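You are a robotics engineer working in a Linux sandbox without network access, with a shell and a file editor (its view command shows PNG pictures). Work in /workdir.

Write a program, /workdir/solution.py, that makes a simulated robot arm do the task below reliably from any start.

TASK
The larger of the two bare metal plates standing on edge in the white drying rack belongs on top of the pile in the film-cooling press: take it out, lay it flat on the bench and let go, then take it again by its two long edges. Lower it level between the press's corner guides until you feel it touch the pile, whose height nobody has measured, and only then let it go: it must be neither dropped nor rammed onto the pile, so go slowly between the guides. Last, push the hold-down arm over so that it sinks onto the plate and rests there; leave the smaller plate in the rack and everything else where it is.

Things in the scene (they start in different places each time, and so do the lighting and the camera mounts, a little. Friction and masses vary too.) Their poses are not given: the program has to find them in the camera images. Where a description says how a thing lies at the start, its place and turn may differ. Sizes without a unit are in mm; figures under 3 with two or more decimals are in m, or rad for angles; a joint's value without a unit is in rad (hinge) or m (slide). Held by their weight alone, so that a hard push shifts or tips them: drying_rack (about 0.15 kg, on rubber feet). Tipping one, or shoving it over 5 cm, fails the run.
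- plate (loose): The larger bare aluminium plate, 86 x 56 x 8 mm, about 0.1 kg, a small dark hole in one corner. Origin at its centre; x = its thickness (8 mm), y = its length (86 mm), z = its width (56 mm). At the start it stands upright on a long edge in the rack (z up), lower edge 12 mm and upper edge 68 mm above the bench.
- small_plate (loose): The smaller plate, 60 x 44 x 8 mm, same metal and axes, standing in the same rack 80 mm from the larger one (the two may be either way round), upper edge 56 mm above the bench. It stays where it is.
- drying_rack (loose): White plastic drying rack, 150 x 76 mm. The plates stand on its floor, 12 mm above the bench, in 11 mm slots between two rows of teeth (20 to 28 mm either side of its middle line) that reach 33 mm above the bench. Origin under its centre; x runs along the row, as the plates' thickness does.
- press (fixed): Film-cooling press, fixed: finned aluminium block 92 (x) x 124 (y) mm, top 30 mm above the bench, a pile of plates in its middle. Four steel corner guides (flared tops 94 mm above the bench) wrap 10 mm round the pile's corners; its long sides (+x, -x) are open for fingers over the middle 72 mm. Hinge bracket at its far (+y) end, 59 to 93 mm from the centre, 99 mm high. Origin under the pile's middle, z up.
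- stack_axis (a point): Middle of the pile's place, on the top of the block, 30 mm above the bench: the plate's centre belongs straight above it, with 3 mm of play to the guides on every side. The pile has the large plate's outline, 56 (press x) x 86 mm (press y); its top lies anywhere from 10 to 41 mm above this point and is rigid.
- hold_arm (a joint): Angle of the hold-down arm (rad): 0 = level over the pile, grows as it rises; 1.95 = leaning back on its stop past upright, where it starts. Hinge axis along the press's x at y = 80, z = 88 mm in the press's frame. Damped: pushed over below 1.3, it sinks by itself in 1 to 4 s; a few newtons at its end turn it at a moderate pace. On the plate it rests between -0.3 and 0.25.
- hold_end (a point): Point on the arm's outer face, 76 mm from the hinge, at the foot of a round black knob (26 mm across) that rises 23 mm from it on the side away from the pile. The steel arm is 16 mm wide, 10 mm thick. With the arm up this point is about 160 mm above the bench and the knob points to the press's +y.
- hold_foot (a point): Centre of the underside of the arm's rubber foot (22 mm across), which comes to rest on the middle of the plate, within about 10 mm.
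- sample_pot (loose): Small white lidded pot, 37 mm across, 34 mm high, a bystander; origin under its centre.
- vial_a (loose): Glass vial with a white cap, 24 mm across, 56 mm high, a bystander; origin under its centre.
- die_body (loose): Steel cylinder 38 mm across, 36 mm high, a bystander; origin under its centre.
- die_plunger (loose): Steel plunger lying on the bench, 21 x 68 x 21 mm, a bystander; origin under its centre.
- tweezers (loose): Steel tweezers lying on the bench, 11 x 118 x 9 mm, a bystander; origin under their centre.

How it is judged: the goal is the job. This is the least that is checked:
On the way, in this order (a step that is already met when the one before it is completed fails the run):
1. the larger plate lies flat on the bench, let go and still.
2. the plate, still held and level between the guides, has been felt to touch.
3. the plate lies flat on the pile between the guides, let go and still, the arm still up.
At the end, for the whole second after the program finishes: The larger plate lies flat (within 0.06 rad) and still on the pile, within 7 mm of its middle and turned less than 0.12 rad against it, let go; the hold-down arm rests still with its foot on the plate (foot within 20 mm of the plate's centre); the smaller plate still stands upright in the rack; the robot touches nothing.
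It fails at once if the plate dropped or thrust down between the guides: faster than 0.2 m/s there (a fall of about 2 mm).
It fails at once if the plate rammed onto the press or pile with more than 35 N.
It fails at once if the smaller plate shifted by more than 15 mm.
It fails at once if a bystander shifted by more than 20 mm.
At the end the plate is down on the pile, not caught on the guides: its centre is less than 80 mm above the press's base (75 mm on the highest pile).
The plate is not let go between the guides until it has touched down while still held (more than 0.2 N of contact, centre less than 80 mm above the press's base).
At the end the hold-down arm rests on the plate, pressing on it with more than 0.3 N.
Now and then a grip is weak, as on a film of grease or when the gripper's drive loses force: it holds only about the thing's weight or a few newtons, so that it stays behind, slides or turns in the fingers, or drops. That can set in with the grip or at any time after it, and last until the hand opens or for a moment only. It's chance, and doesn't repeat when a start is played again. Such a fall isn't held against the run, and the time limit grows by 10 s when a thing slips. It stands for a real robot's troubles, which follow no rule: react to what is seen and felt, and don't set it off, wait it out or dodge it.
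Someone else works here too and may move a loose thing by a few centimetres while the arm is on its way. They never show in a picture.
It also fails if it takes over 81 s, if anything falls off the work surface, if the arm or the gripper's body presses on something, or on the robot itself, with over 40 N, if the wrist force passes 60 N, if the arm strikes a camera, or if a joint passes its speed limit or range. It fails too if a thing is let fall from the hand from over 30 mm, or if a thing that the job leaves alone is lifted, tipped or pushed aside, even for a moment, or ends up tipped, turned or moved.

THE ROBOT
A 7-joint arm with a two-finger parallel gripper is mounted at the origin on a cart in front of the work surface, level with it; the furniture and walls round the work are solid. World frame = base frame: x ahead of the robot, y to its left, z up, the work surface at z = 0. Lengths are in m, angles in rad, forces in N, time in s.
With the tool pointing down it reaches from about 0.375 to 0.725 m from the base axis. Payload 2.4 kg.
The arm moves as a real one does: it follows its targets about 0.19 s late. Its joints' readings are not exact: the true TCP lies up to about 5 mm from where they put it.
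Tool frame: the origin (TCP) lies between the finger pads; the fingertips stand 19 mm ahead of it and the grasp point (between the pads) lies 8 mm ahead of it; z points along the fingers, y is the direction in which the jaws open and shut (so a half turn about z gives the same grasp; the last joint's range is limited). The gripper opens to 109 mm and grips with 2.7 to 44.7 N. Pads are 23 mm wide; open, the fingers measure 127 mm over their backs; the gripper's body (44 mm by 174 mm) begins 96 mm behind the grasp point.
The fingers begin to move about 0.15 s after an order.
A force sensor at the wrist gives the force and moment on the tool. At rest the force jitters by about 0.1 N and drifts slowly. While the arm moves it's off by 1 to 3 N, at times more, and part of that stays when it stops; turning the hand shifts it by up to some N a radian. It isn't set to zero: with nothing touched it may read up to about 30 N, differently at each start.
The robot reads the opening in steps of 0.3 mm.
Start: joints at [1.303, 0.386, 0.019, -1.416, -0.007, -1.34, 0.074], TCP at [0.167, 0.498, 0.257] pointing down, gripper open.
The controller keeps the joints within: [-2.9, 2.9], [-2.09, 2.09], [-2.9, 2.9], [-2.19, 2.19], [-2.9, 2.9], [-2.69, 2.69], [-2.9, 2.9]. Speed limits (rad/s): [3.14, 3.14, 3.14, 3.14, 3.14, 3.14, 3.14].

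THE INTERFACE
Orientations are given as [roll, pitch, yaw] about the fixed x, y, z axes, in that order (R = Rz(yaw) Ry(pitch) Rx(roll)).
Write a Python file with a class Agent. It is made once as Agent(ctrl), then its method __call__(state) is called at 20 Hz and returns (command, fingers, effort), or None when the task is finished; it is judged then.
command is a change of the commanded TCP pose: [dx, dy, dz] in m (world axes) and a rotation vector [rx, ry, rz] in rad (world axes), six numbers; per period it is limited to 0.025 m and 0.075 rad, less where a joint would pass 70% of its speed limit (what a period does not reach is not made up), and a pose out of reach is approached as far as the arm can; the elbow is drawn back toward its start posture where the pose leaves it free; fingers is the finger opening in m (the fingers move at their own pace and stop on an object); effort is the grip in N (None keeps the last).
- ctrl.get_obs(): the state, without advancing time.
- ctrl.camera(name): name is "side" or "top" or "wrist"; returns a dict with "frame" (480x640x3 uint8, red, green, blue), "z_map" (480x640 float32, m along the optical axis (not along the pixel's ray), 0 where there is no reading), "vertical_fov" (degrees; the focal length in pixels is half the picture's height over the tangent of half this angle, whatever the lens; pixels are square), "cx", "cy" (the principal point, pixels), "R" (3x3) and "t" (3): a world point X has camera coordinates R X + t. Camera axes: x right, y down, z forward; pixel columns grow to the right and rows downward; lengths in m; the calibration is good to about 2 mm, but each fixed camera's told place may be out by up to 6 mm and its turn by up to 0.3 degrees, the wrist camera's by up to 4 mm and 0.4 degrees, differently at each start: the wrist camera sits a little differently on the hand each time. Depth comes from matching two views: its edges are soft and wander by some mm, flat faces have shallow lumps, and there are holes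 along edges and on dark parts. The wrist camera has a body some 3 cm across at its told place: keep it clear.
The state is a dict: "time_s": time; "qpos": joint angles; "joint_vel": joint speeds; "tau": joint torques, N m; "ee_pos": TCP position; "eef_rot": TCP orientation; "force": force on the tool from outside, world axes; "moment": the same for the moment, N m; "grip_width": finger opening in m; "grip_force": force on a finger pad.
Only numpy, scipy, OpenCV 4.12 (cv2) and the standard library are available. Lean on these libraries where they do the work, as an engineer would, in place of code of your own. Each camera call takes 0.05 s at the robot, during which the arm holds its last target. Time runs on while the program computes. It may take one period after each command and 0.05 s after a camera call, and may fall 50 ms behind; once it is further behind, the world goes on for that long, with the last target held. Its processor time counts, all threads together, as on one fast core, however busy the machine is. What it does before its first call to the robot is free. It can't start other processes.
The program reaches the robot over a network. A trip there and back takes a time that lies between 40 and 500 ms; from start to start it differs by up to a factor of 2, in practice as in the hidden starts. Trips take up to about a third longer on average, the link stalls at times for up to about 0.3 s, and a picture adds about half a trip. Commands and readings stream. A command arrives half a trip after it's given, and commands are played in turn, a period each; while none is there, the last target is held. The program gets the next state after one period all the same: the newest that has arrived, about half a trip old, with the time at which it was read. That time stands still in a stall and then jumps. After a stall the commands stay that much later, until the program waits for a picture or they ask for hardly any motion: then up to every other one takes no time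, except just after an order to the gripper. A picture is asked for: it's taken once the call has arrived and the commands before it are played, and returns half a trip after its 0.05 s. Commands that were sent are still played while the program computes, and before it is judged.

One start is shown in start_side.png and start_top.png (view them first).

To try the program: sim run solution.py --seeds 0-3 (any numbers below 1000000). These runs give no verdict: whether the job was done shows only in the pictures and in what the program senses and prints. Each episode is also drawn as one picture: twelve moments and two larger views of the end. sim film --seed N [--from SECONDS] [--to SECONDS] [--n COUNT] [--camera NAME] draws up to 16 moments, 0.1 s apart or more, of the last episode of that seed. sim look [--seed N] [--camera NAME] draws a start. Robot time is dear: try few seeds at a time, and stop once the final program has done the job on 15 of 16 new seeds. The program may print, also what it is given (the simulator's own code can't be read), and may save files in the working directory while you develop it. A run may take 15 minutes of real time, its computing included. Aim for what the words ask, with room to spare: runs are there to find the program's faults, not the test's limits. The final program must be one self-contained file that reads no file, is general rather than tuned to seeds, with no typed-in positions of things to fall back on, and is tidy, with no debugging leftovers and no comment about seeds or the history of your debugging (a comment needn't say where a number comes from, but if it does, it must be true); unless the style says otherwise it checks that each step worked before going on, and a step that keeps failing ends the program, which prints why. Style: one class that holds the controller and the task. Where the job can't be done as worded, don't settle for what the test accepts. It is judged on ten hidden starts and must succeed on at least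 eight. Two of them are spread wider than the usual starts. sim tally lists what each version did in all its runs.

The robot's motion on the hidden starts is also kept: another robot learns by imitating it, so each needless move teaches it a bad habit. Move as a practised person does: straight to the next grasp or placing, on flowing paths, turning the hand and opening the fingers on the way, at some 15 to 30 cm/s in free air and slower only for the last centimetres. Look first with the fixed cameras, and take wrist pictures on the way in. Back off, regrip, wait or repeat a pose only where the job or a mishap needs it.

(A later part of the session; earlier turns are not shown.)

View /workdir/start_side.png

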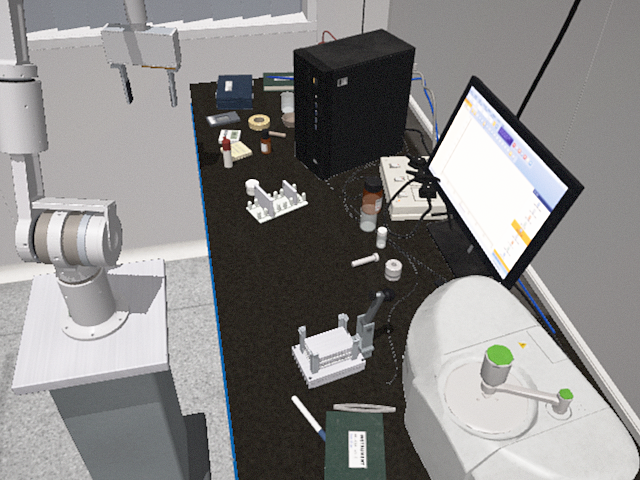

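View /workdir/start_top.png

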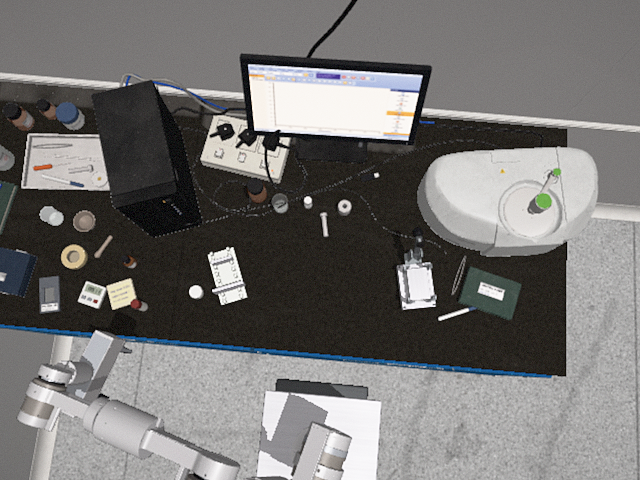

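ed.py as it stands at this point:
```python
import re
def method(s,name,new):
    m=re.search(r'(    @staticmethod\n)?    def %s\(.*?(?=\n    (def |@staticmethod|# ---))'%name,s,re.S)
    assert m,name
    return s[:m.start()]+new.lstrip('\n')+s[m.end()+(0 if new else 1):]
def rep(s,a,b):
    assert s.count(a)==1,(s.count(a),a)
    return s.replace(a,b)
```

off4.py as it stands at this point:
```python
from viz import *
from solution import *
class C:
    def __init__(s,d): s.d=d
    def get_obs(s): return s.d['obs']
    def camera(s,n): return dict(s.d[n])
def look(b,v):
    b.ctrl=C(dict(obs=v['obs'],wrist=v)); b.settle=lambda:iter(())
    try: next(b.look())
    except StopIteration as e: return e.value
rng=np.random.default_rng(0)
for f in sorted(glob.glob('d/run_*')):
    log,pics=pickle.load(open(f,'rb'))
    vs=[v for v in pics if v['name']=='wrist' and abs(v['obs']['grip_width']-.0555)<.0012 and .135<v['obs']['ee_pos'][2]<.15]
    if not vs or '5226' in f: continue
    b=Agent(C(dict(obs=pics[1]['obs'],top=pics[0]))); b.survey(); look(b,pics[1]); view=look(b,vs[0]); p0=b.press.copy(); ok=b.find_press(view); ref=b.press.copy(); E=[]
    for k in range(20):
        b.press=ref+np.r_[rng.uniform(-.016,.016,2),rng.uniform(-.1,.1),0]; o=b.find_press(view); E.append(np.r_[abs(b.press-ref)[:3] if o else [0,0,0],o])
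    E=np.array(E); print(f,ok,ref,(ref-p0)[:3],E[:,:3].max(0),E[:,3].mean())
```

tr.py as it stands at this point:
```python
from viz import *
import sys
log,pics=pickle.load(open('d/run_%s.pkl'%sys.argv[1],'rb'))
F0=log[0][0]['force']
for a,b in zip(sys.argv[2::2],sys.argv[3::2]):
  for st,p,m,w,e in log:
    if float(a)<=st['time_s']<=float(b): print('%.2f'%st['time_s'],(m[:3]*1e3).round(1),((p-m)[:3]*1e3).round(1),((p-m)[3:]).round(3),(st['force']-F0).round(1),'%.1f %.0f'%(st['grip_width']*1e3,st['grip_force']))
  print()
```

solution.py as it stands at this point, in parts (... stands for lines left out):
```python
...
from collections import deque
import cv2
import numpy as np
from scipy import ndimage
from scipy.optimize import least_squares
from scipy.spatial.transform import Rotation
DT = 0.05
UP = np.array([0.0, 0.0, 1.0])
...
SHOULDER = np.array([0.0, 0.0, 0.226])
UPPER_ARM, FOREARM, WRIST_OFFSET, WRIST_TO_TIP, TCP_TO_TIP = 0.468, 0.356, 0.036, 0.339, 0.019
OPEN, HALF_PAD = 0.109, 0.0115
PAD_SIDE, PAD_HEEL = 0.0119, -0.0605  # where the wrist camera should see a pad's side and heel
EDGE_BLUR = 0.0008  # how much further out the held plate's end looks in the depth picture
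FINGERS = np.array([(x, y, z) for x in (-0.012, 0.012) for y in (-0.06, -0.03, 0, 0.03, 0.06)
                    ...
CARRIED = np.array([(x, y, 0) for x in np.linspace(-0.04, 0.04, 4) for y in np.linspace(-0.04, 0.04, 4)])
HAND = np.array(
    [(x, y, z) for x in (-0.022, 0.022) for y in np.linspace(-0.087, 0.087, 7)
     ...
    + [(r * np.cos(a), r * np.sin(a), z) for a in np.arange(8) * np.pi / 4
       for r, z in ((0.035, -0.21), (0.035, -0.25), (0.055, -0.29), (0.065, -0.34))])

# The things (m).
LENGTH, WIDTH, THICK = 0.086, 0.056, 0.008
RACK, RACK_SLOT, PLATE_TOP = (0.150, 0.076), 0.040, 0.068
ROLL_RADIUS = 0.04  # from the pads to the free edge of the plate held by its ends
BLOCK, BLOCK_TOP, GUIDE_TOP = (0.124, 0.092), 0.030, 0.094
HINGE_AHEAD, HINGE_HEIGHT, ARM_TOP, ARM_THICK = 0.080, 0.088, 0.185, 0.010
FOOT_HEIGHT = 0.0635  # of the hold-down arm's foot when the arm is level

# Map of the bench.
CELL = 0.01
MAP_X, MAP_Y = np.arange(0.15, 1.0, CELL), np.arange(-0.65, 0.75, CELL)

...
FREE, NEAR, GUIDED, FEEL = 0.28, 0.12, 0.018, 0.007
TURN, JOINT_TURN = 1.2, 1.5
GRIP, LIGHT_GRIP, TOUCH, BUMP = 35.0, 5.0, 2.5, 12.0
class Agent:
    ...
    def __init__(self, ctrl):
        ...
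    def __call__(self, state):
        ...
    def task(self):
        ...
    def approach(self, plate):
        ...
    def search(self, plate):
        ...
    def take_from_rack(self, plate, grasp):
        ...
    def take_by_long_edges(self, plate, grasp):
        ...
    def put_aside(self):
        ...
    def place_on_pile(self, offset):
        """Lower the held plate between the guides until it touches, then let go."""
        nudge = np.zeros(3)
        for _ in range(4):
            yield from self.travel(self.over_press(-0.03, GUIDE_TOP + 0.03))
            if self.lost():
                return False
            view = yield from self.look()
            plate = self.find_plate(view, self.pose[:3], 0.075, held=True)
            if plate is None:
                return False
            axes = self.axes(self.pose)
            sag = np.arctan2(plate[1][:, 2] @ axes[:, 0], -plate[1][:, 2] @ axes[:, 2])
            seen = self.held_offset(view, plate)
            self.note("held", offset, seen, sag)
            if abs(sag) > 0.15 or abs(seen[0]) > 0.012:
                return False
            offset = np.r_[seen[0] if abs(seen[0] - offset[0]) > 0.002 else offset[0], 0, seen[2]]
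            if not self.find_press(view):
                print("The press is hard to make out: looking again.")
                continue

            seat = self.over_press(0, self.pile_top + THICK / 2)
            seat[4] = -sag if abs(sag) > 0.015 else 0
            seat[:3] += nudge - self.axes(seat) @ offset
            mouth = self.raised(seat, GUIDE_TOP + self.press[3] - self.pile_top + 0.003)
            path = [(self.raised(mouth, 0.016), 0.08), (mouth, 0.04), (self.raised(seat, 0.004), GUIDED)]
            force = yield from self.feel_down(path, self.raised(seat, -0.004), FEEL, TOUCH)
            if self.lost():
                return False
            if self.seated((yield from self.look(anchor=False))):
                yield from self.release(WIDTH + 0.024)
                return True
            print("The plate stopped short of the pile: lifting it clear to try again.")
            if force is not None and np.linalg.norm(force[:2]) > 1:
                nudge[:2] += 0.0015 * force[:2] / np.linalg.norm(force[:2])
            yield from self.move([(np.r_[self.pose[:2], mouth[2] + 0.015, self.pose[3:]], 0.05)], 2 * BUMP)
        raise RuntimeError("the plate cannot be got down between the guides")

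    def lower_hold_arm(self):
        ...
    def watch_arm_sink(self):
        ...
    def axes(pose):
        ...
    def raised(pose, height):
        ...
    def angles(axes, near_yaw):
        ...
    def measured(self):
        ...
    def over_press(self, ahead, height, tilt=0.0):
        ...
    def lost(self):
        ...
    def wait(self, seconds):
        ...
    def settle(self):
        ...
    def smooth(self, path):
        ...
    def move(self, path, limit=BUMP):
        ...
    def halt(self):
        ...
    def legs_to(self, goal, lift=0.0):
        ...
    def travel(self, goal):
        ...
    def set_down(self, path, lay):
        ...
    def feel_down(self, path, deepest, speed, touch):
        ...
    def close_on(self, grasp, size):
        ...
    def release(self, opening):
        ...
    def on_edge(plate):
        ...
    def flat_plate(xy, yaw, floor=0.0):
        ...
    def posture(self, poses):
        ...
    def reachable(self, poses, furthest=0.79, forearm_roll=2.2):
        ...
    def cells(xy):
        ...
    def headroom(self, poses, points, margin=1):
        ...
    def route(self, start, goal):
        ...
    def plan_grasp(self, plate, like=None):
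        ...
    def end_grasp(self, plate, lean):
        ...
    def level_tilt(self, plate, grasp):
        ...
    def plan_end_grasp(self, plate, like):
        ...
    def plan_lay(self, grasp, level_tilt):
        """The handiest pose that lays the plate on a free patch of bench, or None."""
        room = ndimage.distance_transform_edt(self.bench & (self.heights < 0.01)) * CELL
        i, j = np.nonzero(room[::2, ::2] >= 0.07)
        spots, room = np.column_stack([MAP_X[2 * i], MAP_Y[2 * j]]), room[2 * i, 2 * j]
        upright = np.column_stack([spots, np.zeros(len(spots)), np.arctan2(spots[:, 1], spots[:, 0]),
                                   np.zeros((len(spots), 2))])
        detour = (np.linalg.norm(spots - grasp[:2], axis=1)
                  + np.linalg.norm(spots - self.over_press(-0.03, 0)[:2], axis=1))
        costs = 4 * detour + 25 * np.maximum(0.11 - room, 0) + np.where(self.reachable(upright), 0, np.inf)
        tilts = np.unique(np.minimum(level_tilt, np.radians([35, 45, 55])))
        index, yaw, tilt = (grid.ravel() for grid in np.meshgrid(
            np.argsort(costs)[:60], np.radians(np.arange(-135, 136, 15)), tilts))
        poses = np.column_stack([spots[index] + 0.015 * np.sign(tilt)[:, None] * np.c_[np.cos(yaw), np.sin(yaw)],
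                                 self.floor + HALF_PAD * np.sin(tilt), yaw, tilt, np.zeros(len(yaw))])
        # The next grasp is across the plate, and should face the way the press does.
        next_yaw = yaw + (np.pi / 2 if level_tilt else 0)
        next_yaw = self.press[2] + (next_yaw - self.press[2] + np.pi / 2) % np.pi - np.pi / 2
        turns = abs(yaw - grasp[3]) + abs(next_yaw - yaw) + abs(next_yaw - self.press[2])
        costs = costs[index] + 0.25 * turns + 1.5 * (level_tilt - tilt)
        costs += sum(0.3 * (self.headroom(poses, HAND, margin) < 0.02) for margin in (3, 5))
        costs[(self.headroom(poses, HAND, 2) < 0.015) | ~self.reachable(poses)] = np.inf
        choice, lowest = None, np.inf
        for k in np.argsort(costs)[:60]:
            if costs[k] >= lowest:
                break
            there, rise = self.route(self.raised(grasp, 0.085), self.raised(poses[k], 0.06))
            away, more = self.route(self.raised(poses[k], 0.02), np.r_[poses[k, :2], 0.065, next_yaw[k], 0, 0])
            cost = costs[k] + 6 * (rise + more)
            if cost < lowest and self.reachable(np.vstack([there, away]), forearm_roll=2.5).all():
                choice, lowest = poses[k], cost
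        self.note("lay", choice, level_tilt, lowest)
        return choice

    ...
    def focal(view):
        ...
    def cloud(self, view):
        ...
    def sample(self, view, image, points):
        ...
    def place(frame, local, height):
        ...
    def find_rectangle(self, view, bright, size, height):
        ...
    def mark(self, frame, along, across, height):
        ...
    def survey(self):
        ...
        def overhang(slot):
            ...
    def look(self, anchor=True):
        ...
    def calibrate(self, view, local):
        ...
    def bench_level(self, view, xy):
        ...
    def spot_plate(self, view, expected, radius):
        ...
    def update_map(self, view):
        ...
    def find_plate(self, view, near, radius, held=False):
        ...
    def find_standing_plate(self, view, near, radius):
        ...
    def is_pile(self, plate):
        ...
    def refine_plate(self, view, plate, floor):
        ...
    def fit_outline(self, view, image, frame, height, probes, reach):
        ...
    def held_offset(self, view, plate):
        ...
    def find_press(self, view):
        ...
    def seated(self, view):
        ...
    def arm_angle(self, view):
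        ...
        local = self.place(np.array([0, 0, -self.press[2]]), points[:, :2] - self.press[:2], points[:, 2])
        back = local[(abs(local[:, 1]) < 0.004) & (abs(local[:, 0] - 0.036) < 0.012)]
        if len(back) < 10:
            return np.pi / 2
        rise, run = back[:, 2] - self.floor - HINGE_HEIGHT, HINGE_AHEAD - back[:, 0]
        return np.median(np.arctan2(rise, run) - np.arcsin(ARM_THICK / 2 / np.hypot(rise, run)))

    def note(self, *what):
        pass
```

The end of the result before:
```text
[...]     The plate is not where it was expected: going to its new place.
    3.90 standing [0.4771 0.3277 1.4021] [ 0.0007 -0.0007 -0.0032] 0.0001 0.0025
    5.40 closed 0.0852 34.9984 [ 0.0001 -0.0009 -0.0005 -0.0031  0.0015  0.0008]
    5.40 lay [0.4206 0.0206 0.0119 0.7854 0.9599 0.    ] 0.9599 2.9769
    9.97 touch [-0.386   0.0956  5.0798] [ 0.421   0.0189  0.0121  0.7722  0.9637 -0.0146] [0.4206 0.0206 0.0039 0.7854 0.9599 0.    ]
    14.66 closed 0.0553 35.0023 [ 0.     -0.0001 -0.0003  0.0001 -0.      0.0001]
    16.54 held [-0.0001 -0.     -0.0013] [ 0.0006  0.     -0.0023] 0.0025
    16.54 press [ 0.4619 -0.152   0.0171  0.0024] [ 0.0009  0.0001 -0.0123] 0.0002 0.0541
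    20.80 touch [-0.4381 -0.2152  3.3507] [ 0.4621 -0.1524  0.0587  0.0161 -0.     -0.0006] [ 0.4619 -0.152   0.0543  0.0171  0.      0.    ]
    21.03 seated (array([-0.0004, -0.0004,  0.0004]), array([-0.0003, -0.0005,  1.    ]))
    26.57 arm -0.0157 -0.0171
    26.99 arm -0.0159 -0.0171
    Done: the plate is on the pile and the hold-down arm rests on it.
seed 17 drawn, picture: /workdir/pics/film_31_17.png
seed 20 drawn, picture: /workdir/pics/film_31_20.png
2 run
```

```bash
cd /workdir; cat > off5.py <<'E'
exec(open('off4.py').read().split('rng=')[0])
ims=[]
for t in ('12924','11045','1796','5094'):
    log,pics=pickle.load(open('d/run_%s.pkl'%t,'rb'))
    vs=[v for v in pics if v['name']=='wrist' and abs(v['obs']['grip_width']-.0555)<.0012 and .135<v['obs']['ee_pos'][2]<.15]
    b=Agent(C(dict(obs=pics[1]['obs'],top=pics[0]))); b.survey(); look(b,pics[1]); view=look(b,vs[0]); b.find_press(view)
    cam=-view['R'].T@view['t']; print(b.press,b.place(np.array([0,0,-b.press[2]]),cam[:2]-b.press[:2],cam[2]))
    g=np.dstack(np.meshgrid(np.arange(.08,-.02,-.0002),np.arange(.065,-.065,-.0002),indexing='ij'))
    im=b.sample(view,view['frame'][...,::-1],b.place(b.press[:3],g,b.floor+.03)).astype(np.uint8)
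    cv2.rectangle(im,(95,90),(555,600),(0,0,255)); ims.append(im)
cv2.imwrite('m.png',np.vstack([np.hstack(ims[:2]),np.hstack(ims[2:])]))
E
python3 off5.py
```

View /workdir/m.png

```text
[ 0.4778 -0.1925 -0.0834  0.0031] [0.0096 0.0142 0.2988]
[ 0.4619 -0.152   0.0171  0.0024] [0.0225 0.0053 0.3003]
[ 0.5272 -0.25    0.0083  0.0041] [ 0.025  -0.0001  0.304 ]
[ 0.5602 -0.2138 -0.07    0.0034] [ 0.0364 -0.0069  0.3006]
```

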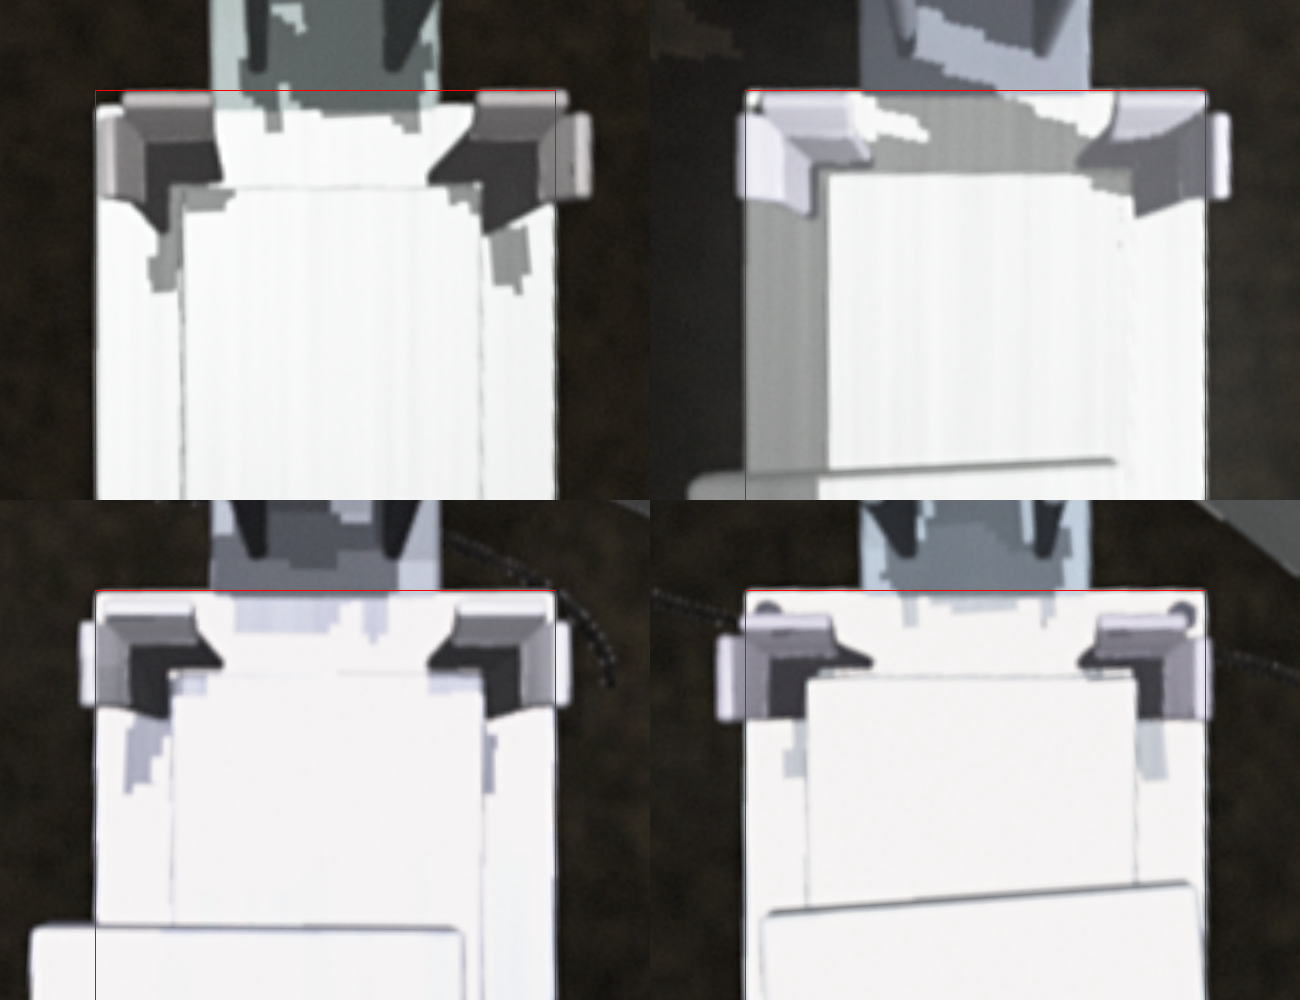

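```bash
cd /workdir; python3 - <<'E'
from ed import *
s=open('solution.py').read()
s=method(s,'find_press','''
    def block_probes(self, view, frame):
        """Probes on the block's sides and far end, where the far guides may hide its edge."""
        camera = -view["R"].T @ view["t"]
        ahead, height = (camera[:2] - frame[:2]) @ [np.cos(frame[2]), np.sin(frame[2])], camera[2] - self.floor
        end = max(BLOCK[0] / 2, ahead + (GUIDE_END - ahead) * (height - BLOCK_TOP) / (height - GUIDE_TOP))
        sides = [*np.linspace(-0.004, 0.022, 10), 0.058, 0.059]
        return ([((s, a * BLOCK[1] / 2), (0, a)) for a in (-1, 1) for s in sides]
                + [((end, a * s), (1, 0)) for a in (-1, 1) for s in np.linspace(0.028, 0.041, 6)])

    def find_press(self, view):
        """Measure the press by its block's edges, and the pile's height; tell whether that worked."""
        points, top = view["points"], self.floor + BLOCK_TOP
        hidden = ndimage.binary_dilation(view["local"][..., 2] < 0.012, iterations=3)
        height = np.nan_to_num(np.clip(points[..., 2], self.floor, top), nan=(self.floor + top) / 2)
        height = np.where(hidden, np.nan, cv2.medianBlur(height.astype(np.float32), 3))
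        grey = np.where(hidden.repeat(2, 0).repeat(2, 1), np.nan, view["grey"])
        frame = self.press[:3]
        for image, reach in ((height, 0.024), (grey, 0.004), (grey, 0.003)):
            frame, misfit = self.fit_outline(view, image, frame, top, self.block_probes(view, frame), reach)
        pile = ~hidden & (np.linalg.norm(points[..., :2] - self.place(frame, [0.027, 0], 0)[:2], axis=-1) < 0.012)
        self.press = np.r_[frame, self.floor]
        if misfit > 0.0006 or pile.sum() < 50:
            return False
        self.pile_top = np.median(points[pile, 2])
        self.note("press", self.press, misfit, self.pile_top - self.floor)
        return True
''')
s=rep(s,'BLOCK, BLOCK_TOP, GUIDE_TOP = (0.124, 0.092), 0.030, 0.094','BLOCK, BLOCK_TOP, GUIDE_TOP = (0.124, 0.092), 0.030, 0.094\nGUIDE_END = 0.052  # from the pile\'s middle to the outer lip of the far guides')
s=s.replace('over_press(-0.03,','over_press(-0.027,')
open('solution.py','w').write(s)
E
OMP_NUM_THREADS=1 python3 off4.py; cp solution.py solution_notes.py; grep -v '^\s*self.note(' solution_notes.py > solution.py; python3 - <<'E'
s=open('/workdir/solution.py').read()
s=s.replace('\n    def note(self, *what):\n        pass\n','')
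open('/workdir/solution.py','w').write(s)
E
sed -n 1,400p solution.py
```

```text
d/run_11045.pkl True [ 0.4619 -0.1521  0.0176  0.0024] [0.0019 0.0079 0.0176] [0.     0.     0.0006] 1.0
d/run_12924.pkl True [ 0.4755 -0.1923 -0.0821  0.0031] [ 0.0075 -0.0043  0.0226] [0.0006 0.     0.0012] 0.95
d/run_13425.pkl True [ 0.5815 -0.1077 -0.2343  0.0029] [ 0.0015  0.0043 -0.0249] [0.0001 0.     0.0017] 1.0
d/run_1428.pkl True [ 0.5266 -0.0718  0.2721  0.0025] [ 0.0066 -0.0078 -0.0421] [0.0001 0.     0.0017] 1.0
d/run_1796.pkl True [ 0.5272 -0.25    0.0067  0.0041] [ 0.0072 -0.01    0.0067] [0.0001 0.     0.0008] 1.0
d/run_2177.pkl True [ 0.4919 -0.2045 -0.0459  0.0027] [-0.0001 -0.0045 -0.0459] [0.     0.     0.0005] 1.0
d/run_2195.pkl True [ 0.5239 -0.2052 -0.1302  0.0021] [ 0.0039 -0.0012 -0.0254] [0.0001 0.     0.0015] 0.95
d/run_2627.pkl True [ 0.424  -0.1119 -0.1423  0.0036] [-0.004   0.0001 -0.0376] [0.     0.     0.0007] 0.95
d/run_3399.pkl True [ 0.504  -0.1966 -0.2057  0.003 ] [-0.     -0.0046  0.0037] [0.     0.     0.0011] 1.0
d/run_392.pkl True [ 0.475  -0.1748 -0.2446  0.0021] [-0.005  -0.0028 -0.0351] [0.0001 0.     0.0005] 1.0
d/run_4224.pkl True [ 0.5317 -0.1014 -0.1918  0.0039] [-0.0003 -0.0014  0.0176] [0.     0.     0.0005] 1.0
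d/run_5094.pkl True [ 0.5603 -0.2138 -0.0691  0.0034] [ 0.0003  0.0022 -0.0691] [0.    0.    0.001] 1.0
d/run_5527.pkl True [ 0.4171 -0.22   -0.2519  0.0037] [ 0.0011 -0.008  -0.0424] [0.0001 0.     0.0012] 1.0
d/run_5745.pkl True [ 0.5521 -0.1826 -0.0877  0.0032] [0.0041 0.0054 0.0171] [0.     0.     0.0003] 1.0
d/run_6419.pkl True [ 0.5513 -0.2483  0.221   0.0041] [ 0.0033 -0.0043  0.0115] [0.     0.     0.0008] 1.0
d/run_685.pkl True [ 0.5385 -0.27   -0.1494  0.004 ] [ 0.0025  0.002  -0.0446] [0.     0.     0.0006] 1.0
d/run_9309.pkl True [ 0.441  -0.1276 -0.2786  0.0015] [ 0.001  -0.0076  0.0356] [0.0001 0.     0.0009] 1.0
"""Move the larger plate from the drying rack onto the pile in the press and lower the hold-down arm.

A hand pose is [x, y, z, yaw, tilt, roll]: the point midway between the fingertips, and the
hand's turn away from pointing straight down with its camera towards +x. A positive tilt leans
the wrist towards the camera's side. A plate is (centre, axes), the columns of axes being its
length, its width and the normal of the face that is seen.
"""
from collections import deque

import cv2
import numpy as np
from scipy import ndimage
from scipy.optimize import least_squares
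from scipy.spatial.transform import Rotation

DT = 0.05
UP = np.array([0.0, 0.0, 1.0])

# Arm and hand (m). Hand coordinates are measured from the fingertips.
SHOULDER = np.array([0.0, 0.0, 0.226])
UPPER_ARM, FOREARM, WRIST_OFFSET, WRIST_TO_TIP, TCP_TO_TIP = 0.468, 0.356, 0.036, 0.339, 0.019
OPEN, HALF_PAD = 0.109, 0.0115
PAD_SIDE, PAD_HEEL = 0.0119, -0.0605  # where the wrist camera should see a pad's side and heel
EDGE_BLUR = 0.0008  # how much further out the held plate's end looks in the depth picture
FINGERS = np.array([(x, y, z) for x in (-0.012, 0.012) for y in (-0.06, -0.03, 0, 0.03, 0.06)
                    for z in (0, -0.035, -0.07)])
CARRIED = np.array([(x, y, 0) for x in np.linspace(-0.04, 0.04, 4) for y in np.linspace(-0.04, 0.04, 4)])
HAND = np.array(
    [(x, y, z) for x in (-0.022, 0.022) for y in np.linspace(-0.087, 0.087, 7)
     for z in (-0.107, -0.14, -0.175)]
    + [(x, y, z) for x in (0.048, 0.085) for y in (-0.012, 0.025) for z in (-0.16, -0.198)]
    + [(r * np.cos(a), r * np.sin(a), z) for a in np.arange(8) * np.pi / 4
       for r, z in ((0.035, -0.21), (0.035, -0.25), (0.055, -0.29), (0.065, -0.34))])

# The things (m).
LENGTH, WIDTH, THICK = 0.086, 0.056, 0.008
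RACK, RACK_SLOT, PLATE_TOP = (0.150, 0.076), 0.040, 0.068
ROLL_RADIUS = 0.04  # from the pads to the free edge of the plate held by its ends
BLOCK, BLOCK_TOP, GUIDE_TOP = (0.124, 0.092), 0.030, 0.094
GUIDE_END = 0.052  # from the pile's middle to the outer lip of the far guides
HINGE_AHEAD, HINGE_HEIGHT, ARM_TOP, ARM_THICK = 0.080, 0.088, 0.185, 0.010
FOOT_HEIGHT = 0.0635  # of the hold-down arm's foot when the arm is level

# Map of the bench.
CELL = 0.01
MAP_X, MAP_Y = np.arange(0.15, 1.0, CELL), np.arange(-0.65, 0.75, CELL)

# Speeds (m/s, rad/s) and forces (N).
FREE, NEAR, GUIDED, FEEL = 0.28, 0.12, 0.018, 0.007
TURN, JOINT_TURN = 1.2, 1.5
GRIP, LIGHT_GRIP, TOUCH, BUMP = 35.0, 5.0, 2.5, 12.0


class Agent:
    """The task is a generator that yields one hand pose per control period."""

    def __init__(self, ctrl):
        self.ctrl = ctrl
        self.state = ctrl.get_obs()
        self.fresh = True
        self.forces = deque([self.state["force"]], maxlen=12)
        self.pose = np.zeros(6)
        self.pose = self.measured()
        self.opening, self.effort = OPEN, GRIP
        self.held = None  # the finger opening that means the plate is still in the hand
        self.last_held = self.pose  # where the fingers last felt the plate
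        self.camera_error = None
        self.heights = self.bench = self.rack = self.press = self.pile_top = None
        self.floor = 0.0  # the height at which the wrist camera last saw the bench
        self.steps = self.task()

    def __call__(self, state):
        self.fresh = state["time_s"] > self.state["time_s"]
        self.state = state
        if self.fresh:
            self.forces.append(state["force"])
        if self.held and state["grip_force"] > 1:
            self.last_held = self.measured()
        try:
            target = next(self.steps)
        except StopIteration:
            return None
        except RuntimeError as why:
            print(f"Stopped: {why}")
            return None
        old, new = self.axes(self.pose), self.axes(target)
        shift = target[:3] - self.pose[:3] - TCP_TO_TIP * (new[:, 2] - old[:, 2])
        self.pose = target.copy()
        return np.r_[shift, Rotation.from_matrix(new @ old.T).as_rotvec()], self.opening, self.effort

    # ------------------------------------------------------------------ the task

    def task(self):
        """Do whatever the plate's present place calls for until it is on the pile."""
        plate = self.survey()
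        laid = False
        for _ in range(10):
            plate, grasp = yield from self.approach(plate)
            if self.on_edge(plate):
                plate = yield from self.take_from_rack(plate, grasp)
                continue
            laid = laid or plate[0][2] < 0.015
            offset = yield from self.take_by_long_edges(plate, grasp)
            if offset is not None and laid and (yield from self.place_on_pile(offset)):
                break
            plate = yield from self.put_aside()
        else:
            raise RuntimeError("the plate kept slipping or catching")
        yield from self.lower_hold_arm()
        print("Done: the plate is on the pile and the hold-down arm rests on it.")

    def approach(self, plate):
        """Go to just short of the plate and measure it; return it and the pose to grasp it."""
        for _ in range(4):
            grasp = self.plan_grasp(plate)
            hover = self.raised(grasp, 0.045)
            hover[:3] -= 0.02 * self.axes(grasp)[:, 2]
            hover[2] += np.clip(0.015 - self.headroom(hover, FINGERS), 0, 0.1)
            yield from self.travel(hover)
            seen = self.spot_plate((yield from self.look()), plate, 0.14)
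            if seen is None:
                plate = yield from self.search(plate)
                continue
            exact = self.plan_grasp(seen, grasp)
            if np.linalg.norm(exact[:3] - grasp[:3]) < 0.03 and abs(exact - grasp)[3:].max() < 0.3:
                return seen, exact
            print("The plate is not where it was expected: going to its new place.")
            plate = seen
        raise RuntimeError("the plate is never where it was last seen")

    def search(self, plate):
        """Look for a missing plate from higher up: where it should be, at the rack and at the press."""
        for xy in (plate[0][:2], self.rack[:2], self.press[:2]):
            heading = np.arctan2(xy[1], xy[0])
            lookout = np.r_[xy - 0.04 * np.array([np.cos(heading), np.sin(heading)]), 0.2, heading, 0, 0]
            lookout[2] += np.clip(0.015 - self.headroom(lookout, np.vstack([FINGERS, HAND])), 0, 0.2)
            yield from self.travel(lookout)
            seen = self.spot_plate((yield from self.look()), self.flat_plate(xy, heading), 0.3)
            if seen is not None:
                return seen
        raise RuntimeError("the plate is nowhere to be seen")

    def take_from_rack(self, plate, grasp):
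        """Take the standing plate by its ends and lay it flat; return where it should be now."""
        if not (yield from self.close_on(grasp, LENGTH)):
            return plate
        lay = self.plan_lay(grasp, self.level_tilt(plate, grasp))
        if lay is None:
            raise RuntimeError("no room on the bench to lay the plate down")
        # The way down is an arc about the plate's free edge, so that the plate rolls flat in the
        # lightened grip, however far it hangs down.
        ahead = -np.array([np.cos(lay[3]), np.sin(lay[3]), 0, 0, 0, 0])
        arc = [self.raised(lay + ROLL_RADIUS * (1 - np.cos(a)) * ahead, ROLL_RADIUS * np.sin(a) + 0.004)
               for a in np.radians([60, 40, 20, 0])]
        path = ([(self.raised(self.pose, 0.015), 0.06)] + self.legs_to(self.raised(arc[0], 0.022), lift=0.05)
                + list(zip(arc, (NEAR, 0.08, 0.06, 0.045))))
        yield from self.set_down(path, lay)
        yield from self.release(OPEN)
        if np.linalg.norm(self.last_held[:2] - grasp[:2]) < 0.03:
            return plate
        return self.flat_plate((self.last_held + 0.012 * ahead)[:2], lay[3] + np.pi / 2)

    def take_by_long_edges(self, plate, grasp):
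        """Grasp the lying plate; return its centre in hand coordinates, or None on a miss."""
        if not (yield from self.close_on(grasp, WIDTH)):
            return None
        hand = self.measured()
        return (plate[0] - hand[:3]) @ self.axes(hand) * [1, 0, 1]

    def put_aside(self):
        """After a mishap, get the plate out of the hand; return where to look for it."""
        if self.held and not self.lost():
            lay = self.plan_lay(self.pose, 0.0)
            if lay is None:
                raise RuntimeError("no room on the bench to lay the plate down")
            path = self.legs_to(self.raised(lay, 0.05), lift=0.02) + [(self.raised(lay, 0.012), 0.06)]
            yield from self.set_down(path, lay)
        yield from self.release(WIDTH + 0.03)
        xy = self.last_held[:2]
        return self.flat_plate(xy, self.last_held[3], min(self.heights[self.cells(xy)], GUIDE_TOP))

    def place_on_pile(self, offset):
        """Lower the held plate between the guides until it touches, then let go."""
        nudge = np.zeros(3)
        for _ in range(4):
            yield from self.travel(self.over_press(-0.027, GUIDE_TOP + 0.03))
            if self.lost():
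                return False
            view = yield from self.look()
            plate = self.find_plate(view, self.pose[:3], 0.075, held=True)
            if plate is None:
                return False
            axes = self.axes(self.pose)
            sag = np.arctan2(plate[1][:, 2] @ axes[:, 0], -plate[1][:, 2] @ axes[:, 2])
            seen = self.held_offset(view, plate)
            if abs(sag) > 0.15 or abs(seen[0]) > 0.012:
                return False
            offset = np.r_[seen[0] if abs(seen[0] - offset[0]) > 0.002 else offset[0], 0, seen[2]]
            if not self.find_press(view):
                print("The press is hard to make out: looking again.")
                continue

            seat = self.over_press(0, self.pile_top + THICK / 2)
            seat[4] = -sag if abs(sag) > 0.015 else 0
            seat[:3] += nudge - self.axes(seat) @ offset
            mouth = self.raised(seat, GUIDE_TOP + self.press[3] - self.pile_top + 0.003)
            path = [(self.raised(mouth, 0.016), 0.08), (mouth, 0.04), (self.raised(seat, 0.004), GUIDED)]
            force = yield from self.feel_down(path, self.raised(seat, -0.004), FEEL, TOUCH)
            if self.lost():
                return False
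            if self.seated((yield from self.look(anchor=False))):
                yield from self.release(WIDTH + 0.024)
                return True
            print("The plate stopped short of the pile: lifting it clear to try again.")
            if force is not None and np.linalg.norm(force[:2]) > 1:
                nudge[:2] += 0.0015 * force[:2] / np.linalg.norm(force[:2])
            yield from self.move([(np.r_[self.pose[:2], mouth[2] + 0.015, self.pose[3:]], 0.05)], 2 * BUMP)
        raise RuntimeError("the plate cannot be got down between the guides")

    def lower_hold_arm(self):
        """Push the knob over from behind, then watch the arm sink onto the plate."""
        tilt = next((t for t in -np.arange(0, 0.5, 0.1)
                     if self.reachable(self.over_press(0.165, ARM_TOP + 0.02, t), 0.77)), -0.5)
        # The stroke rises with the knob. A tilted finger meets the knob sooner.
        stroke = [self.over_press(ahead - 0.03 * tilt, self.floor + height, tilt) for ahead, height in
                  ((0.157, 0.139), (0.142, 0.139), (0.126, 0.149), (0.103, 0.157), (0.07, 0.159))]
        for _ in range(3):
            path = [(self.raised(self.pose, max(GUIDE_TOP + 0.03 - self.pose[2], 0)), 1.3 * NEAR),
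                    (self.over_press(0.04, ARM_TOP + 0.02, tilt / 2), FREE),
                    (self.over_press(0.155 - 0.03 * tilt, ARM_TOP + 0.02, tilt), FREE),
                    (stroke[0], NEAR)] + [(pose, 0.06) for pose in stroke[1:]]
            for pose in self.move(path, 2 * BUMP):
                if pose[2] > GUIDE_TOP:
                    self.opening = 0.0
                yield pose
            yield from self.move([(self.raised(self.pose, 0.04), NEAR), (self.over_press(0.0, 0.21), 1.5 * NEAR)], 2 * BUMP)
            if (yield from self.watch_arm_sink()):
                return
        raise RuntimeError("the hold-down arm does not come down")

    def watch_arm_sink(self):
        """Wait for the arm to come to rest; tell whether it did so on the plate."""
        resting = np.arcsin((self.pile_top + THICK - self.press[3] - FOOT_HEIGHT) / HINGE_AHEAD)
        last = np.inf
        for _ in range(12):
            angle = self.arm_angle((yield from self.look()))
            if abs(angle - last) < 0.012 and abs(angle - resting) < 0.1:
                return True
            last = angle
            yield from self.wait(0.2)
        return False

    # ------------------------------------------------------------------ motion

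    @staticmethod
    def axes(pose):
        """The hand's axes, as columns, for one pose or a list of them."""
        return Rotation.from_euler("ZYX", pose[..., 3:] + [0, 0, np.pi]).as_matrix()

    @staticmethod
    def raised(pose, height):
        return pose + [0, 0, height, 0, 0, 0]

    @staticmethod
    def angles(axes, near_yaw):
        """Yaw, tilt and roll of the hand's axes, with the yaw unwrapped."""
        yaw, tilt, roll = Rotation.from_matrix(axes * [1, -1, -1]).as_euler("ZYX")
        return np.array([near_yaw + (yaw - near_yaw + np.pi) % (2 * np.pi) - np.pi, tilt, roll])

    def measured(self):
        axes = Rotation.from_euler("xyz", self.state["eef_rot"]).as_matrix()
        return np.r_[self.state["ee_pos"] + TCP_TO_TIP * axes[:, 2], self.angles(axes, self.pose[3])]

    def over_press(self, ahead, height, tilt=0.0):
        """The pose at a height, so far from the pile's middle towards the hinge."""
        x, y, yaw = self.press[:3]
        return np.array([x + ahead * np.cos(yaw), y + ahead * np.sin(yaw), height, yaw, tilt, 0])

    def lost(self):
        return self.held is not None and self.state["grip_width"] < self.held - 0.005

    def wait(self, seconds):
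        for _ in range(round(seconds / DT)):
            yield self.pose

    def settle(self):
        """Hold until the arm has caught up with its target."""
        last = self.measured()
        for _ in range(30):
            yield self.pose
            now = self.measured()
            still = abs(now - last)[:3].max() < 0.0005 and abs(now - last)[3:].max() < 0.003
            if self.fresh and still and abs(now - self.pose)[:3].max() < 0.005:
                return
            last = now

    def smooth(self, path):
        """One pose per period along (pose, speed) legs, with the corners rounded."""
        poses = np.array([self.pose] + [pose for pose, _ in path])
        steps = np.diff(poses, axis=0)
        joint_steps = abs(np.diff(np.unwrap(self.posture(poses)[2], axis=0), axis=0)).max(1)
        durations = np.max([np.linalg.norm(steps[:, :3], axis=1) / [speed for _, speed in path],
                            np.linalg.norm(steps[:, 3:], axis=1) / TURN, joint_steps / JOINT_TURN], axis=0)
        times = np.r_[0, np.cumsum(durations + 1e-6)]
        clock = np.arange(-3, times[-1] / DT + 4) * DT
        window = np.hanning(9)[1:-1]
        straight = np.column_stack([np.interp(clock, times, column) for column in poses.T])
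        return ndimage.convolve1d(straight, window / window.sum(), axis=0, mode="nearest")[1:]

    def move(self, path, limit=BUMP):
        """Follow the legs; stop if the plate is lost, or on a force over the limit and return it."""
        rest = np.median(self.forces, axis=0)
        for pose in self.smooth(path):
            yield pose
            force = self.state["force"] - rest
            if np.linalg.norm(force) > limit:
                yield from self.halt()
                return force
            if self.lost():
                break
        return None

    def halt(self):
        """Take back the lead that the target has over the arm."""
        goal = self.measured()
        yield from np.linspace(self.pose, goal, 2 + int(abs(goal - self.pose)[:3].max() / 0.015))[1:]

    def legs_to(self, goal, lift=0.0):
        """Legs to a pose through free air, first rising by lift."""
        start = self.raised(self.pose, lift)
        return [(start, 1.3 * NEAR)] + [(pose, FREE) for pose in self.route(start, goal)[0]]

    def travel(self, goal):
        """Go to a pose through free air, first getting clear of the bench."""
        if np.linalg.norm(goal - self.pose) < 0.002:
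            return
        path = self.legs_to(goal, lift=0.02 if self.pose[2] < 0.03 else 0.0)
        if (yield from self.move(path, 1.5 * BUMP)) is not None:
            raise RuntimeError("the hand ran into something")

    def set_down(self, path, lay):
        """Carry the plate along the legs and on down to the bench, easing the grip at the end."""
        for pose in self.feel_down(path, self.raised(lay, -0.008), 1.5 * FEEL, 1.6 * TOUCH):
            if np.linalg.norm(pose[:3] - lay[:3]) < 0.06:
                self.effort = LIGHT_GRIP
            yield pose
        yield self.raised(self.pose, 0.0025)  # so that the fingertips do not scrape as they open
        yield from self.wait(0.15)

    def feel_down(self, path, deepest, speed, touch):
        """Follow the legs, then creep on to deepest; stop on contact and return its force."""
        rest = np.median(self.forces, axis=0)
        last = self.measured()
        for pose in self.smooth(path + [(deepest, speed)]):
            yield pose
            now = self.measured()
            closing_in = np.linalg.norm(now[:2] - deepest[:2]) < 0.01
            for _ in range(20):  # no advance on stale readings
                if self.fresh or not closing_in:
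                    break
                yield pose
            if self.lost():
                return None
            now = self.measured()
            creeping = closing_in and np.linalg.norm(now[:3] - last[:3]) < 1.3 * GUIDED * DT
            last = now
            force = self.state["force"] - np.median(list(self.forces)[:-3], axis=0)
            touching = creeping and now[2] < path[-1][0][2] + 0.001 and force[2] > touch
            if (touching or np.linalg.norm(force) > (0.5 if creeping else 1) * BUMP
                    or np.linalg.norm(self.state["force"] - rest) > 1.5 * BUMP):
                yield from self.halt()
                return force
        return None

    def close_on(self, grasp, size):
        """Go in, close the fingers and tell whether they hold something of this size."""
        self.opening = min(OPEN, size + 0.03)
        start = self.pose
        above = self.raised(grasp, 0.03)
        path = [(above, NEAR), (self.raised(grasp, 0.008), NEAR), (grasp, 0.04)]
        if (yield from self.move(path, 0.6 * BUMP)) is not None:
            if self.measured()[2] > grasp[2] + 0.003:
                print("The fingers met something on the way in.")
                yield from self.move([(self.raised(self.pose, start[2] - self.pose[2]), NEAR)], 3 * BUMP)
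                return False
            yield self.raised(self.pose, 0.001)
        self.opening, self.effort = size - 0.02, GRIP
        for _ in range(40):
            yield self.pose
            if self.state["grip_force"] > 2 or self.state["grip_width"] < size - 0.006:
                break
        for _ in range(6):
            yield self.pose
            if self.state["grip_force"] > 0.5 * GRIP:
                break
        if abs(self.state["grip_width"] - size) < 0.003 and self.state["grip_force"] > 0.3 * GRIP:
            self.held = size
            return True
        print("The fingers got no firm hold of the plate.")
        yield from self.release(min(OPEN, size + 0.03))
```

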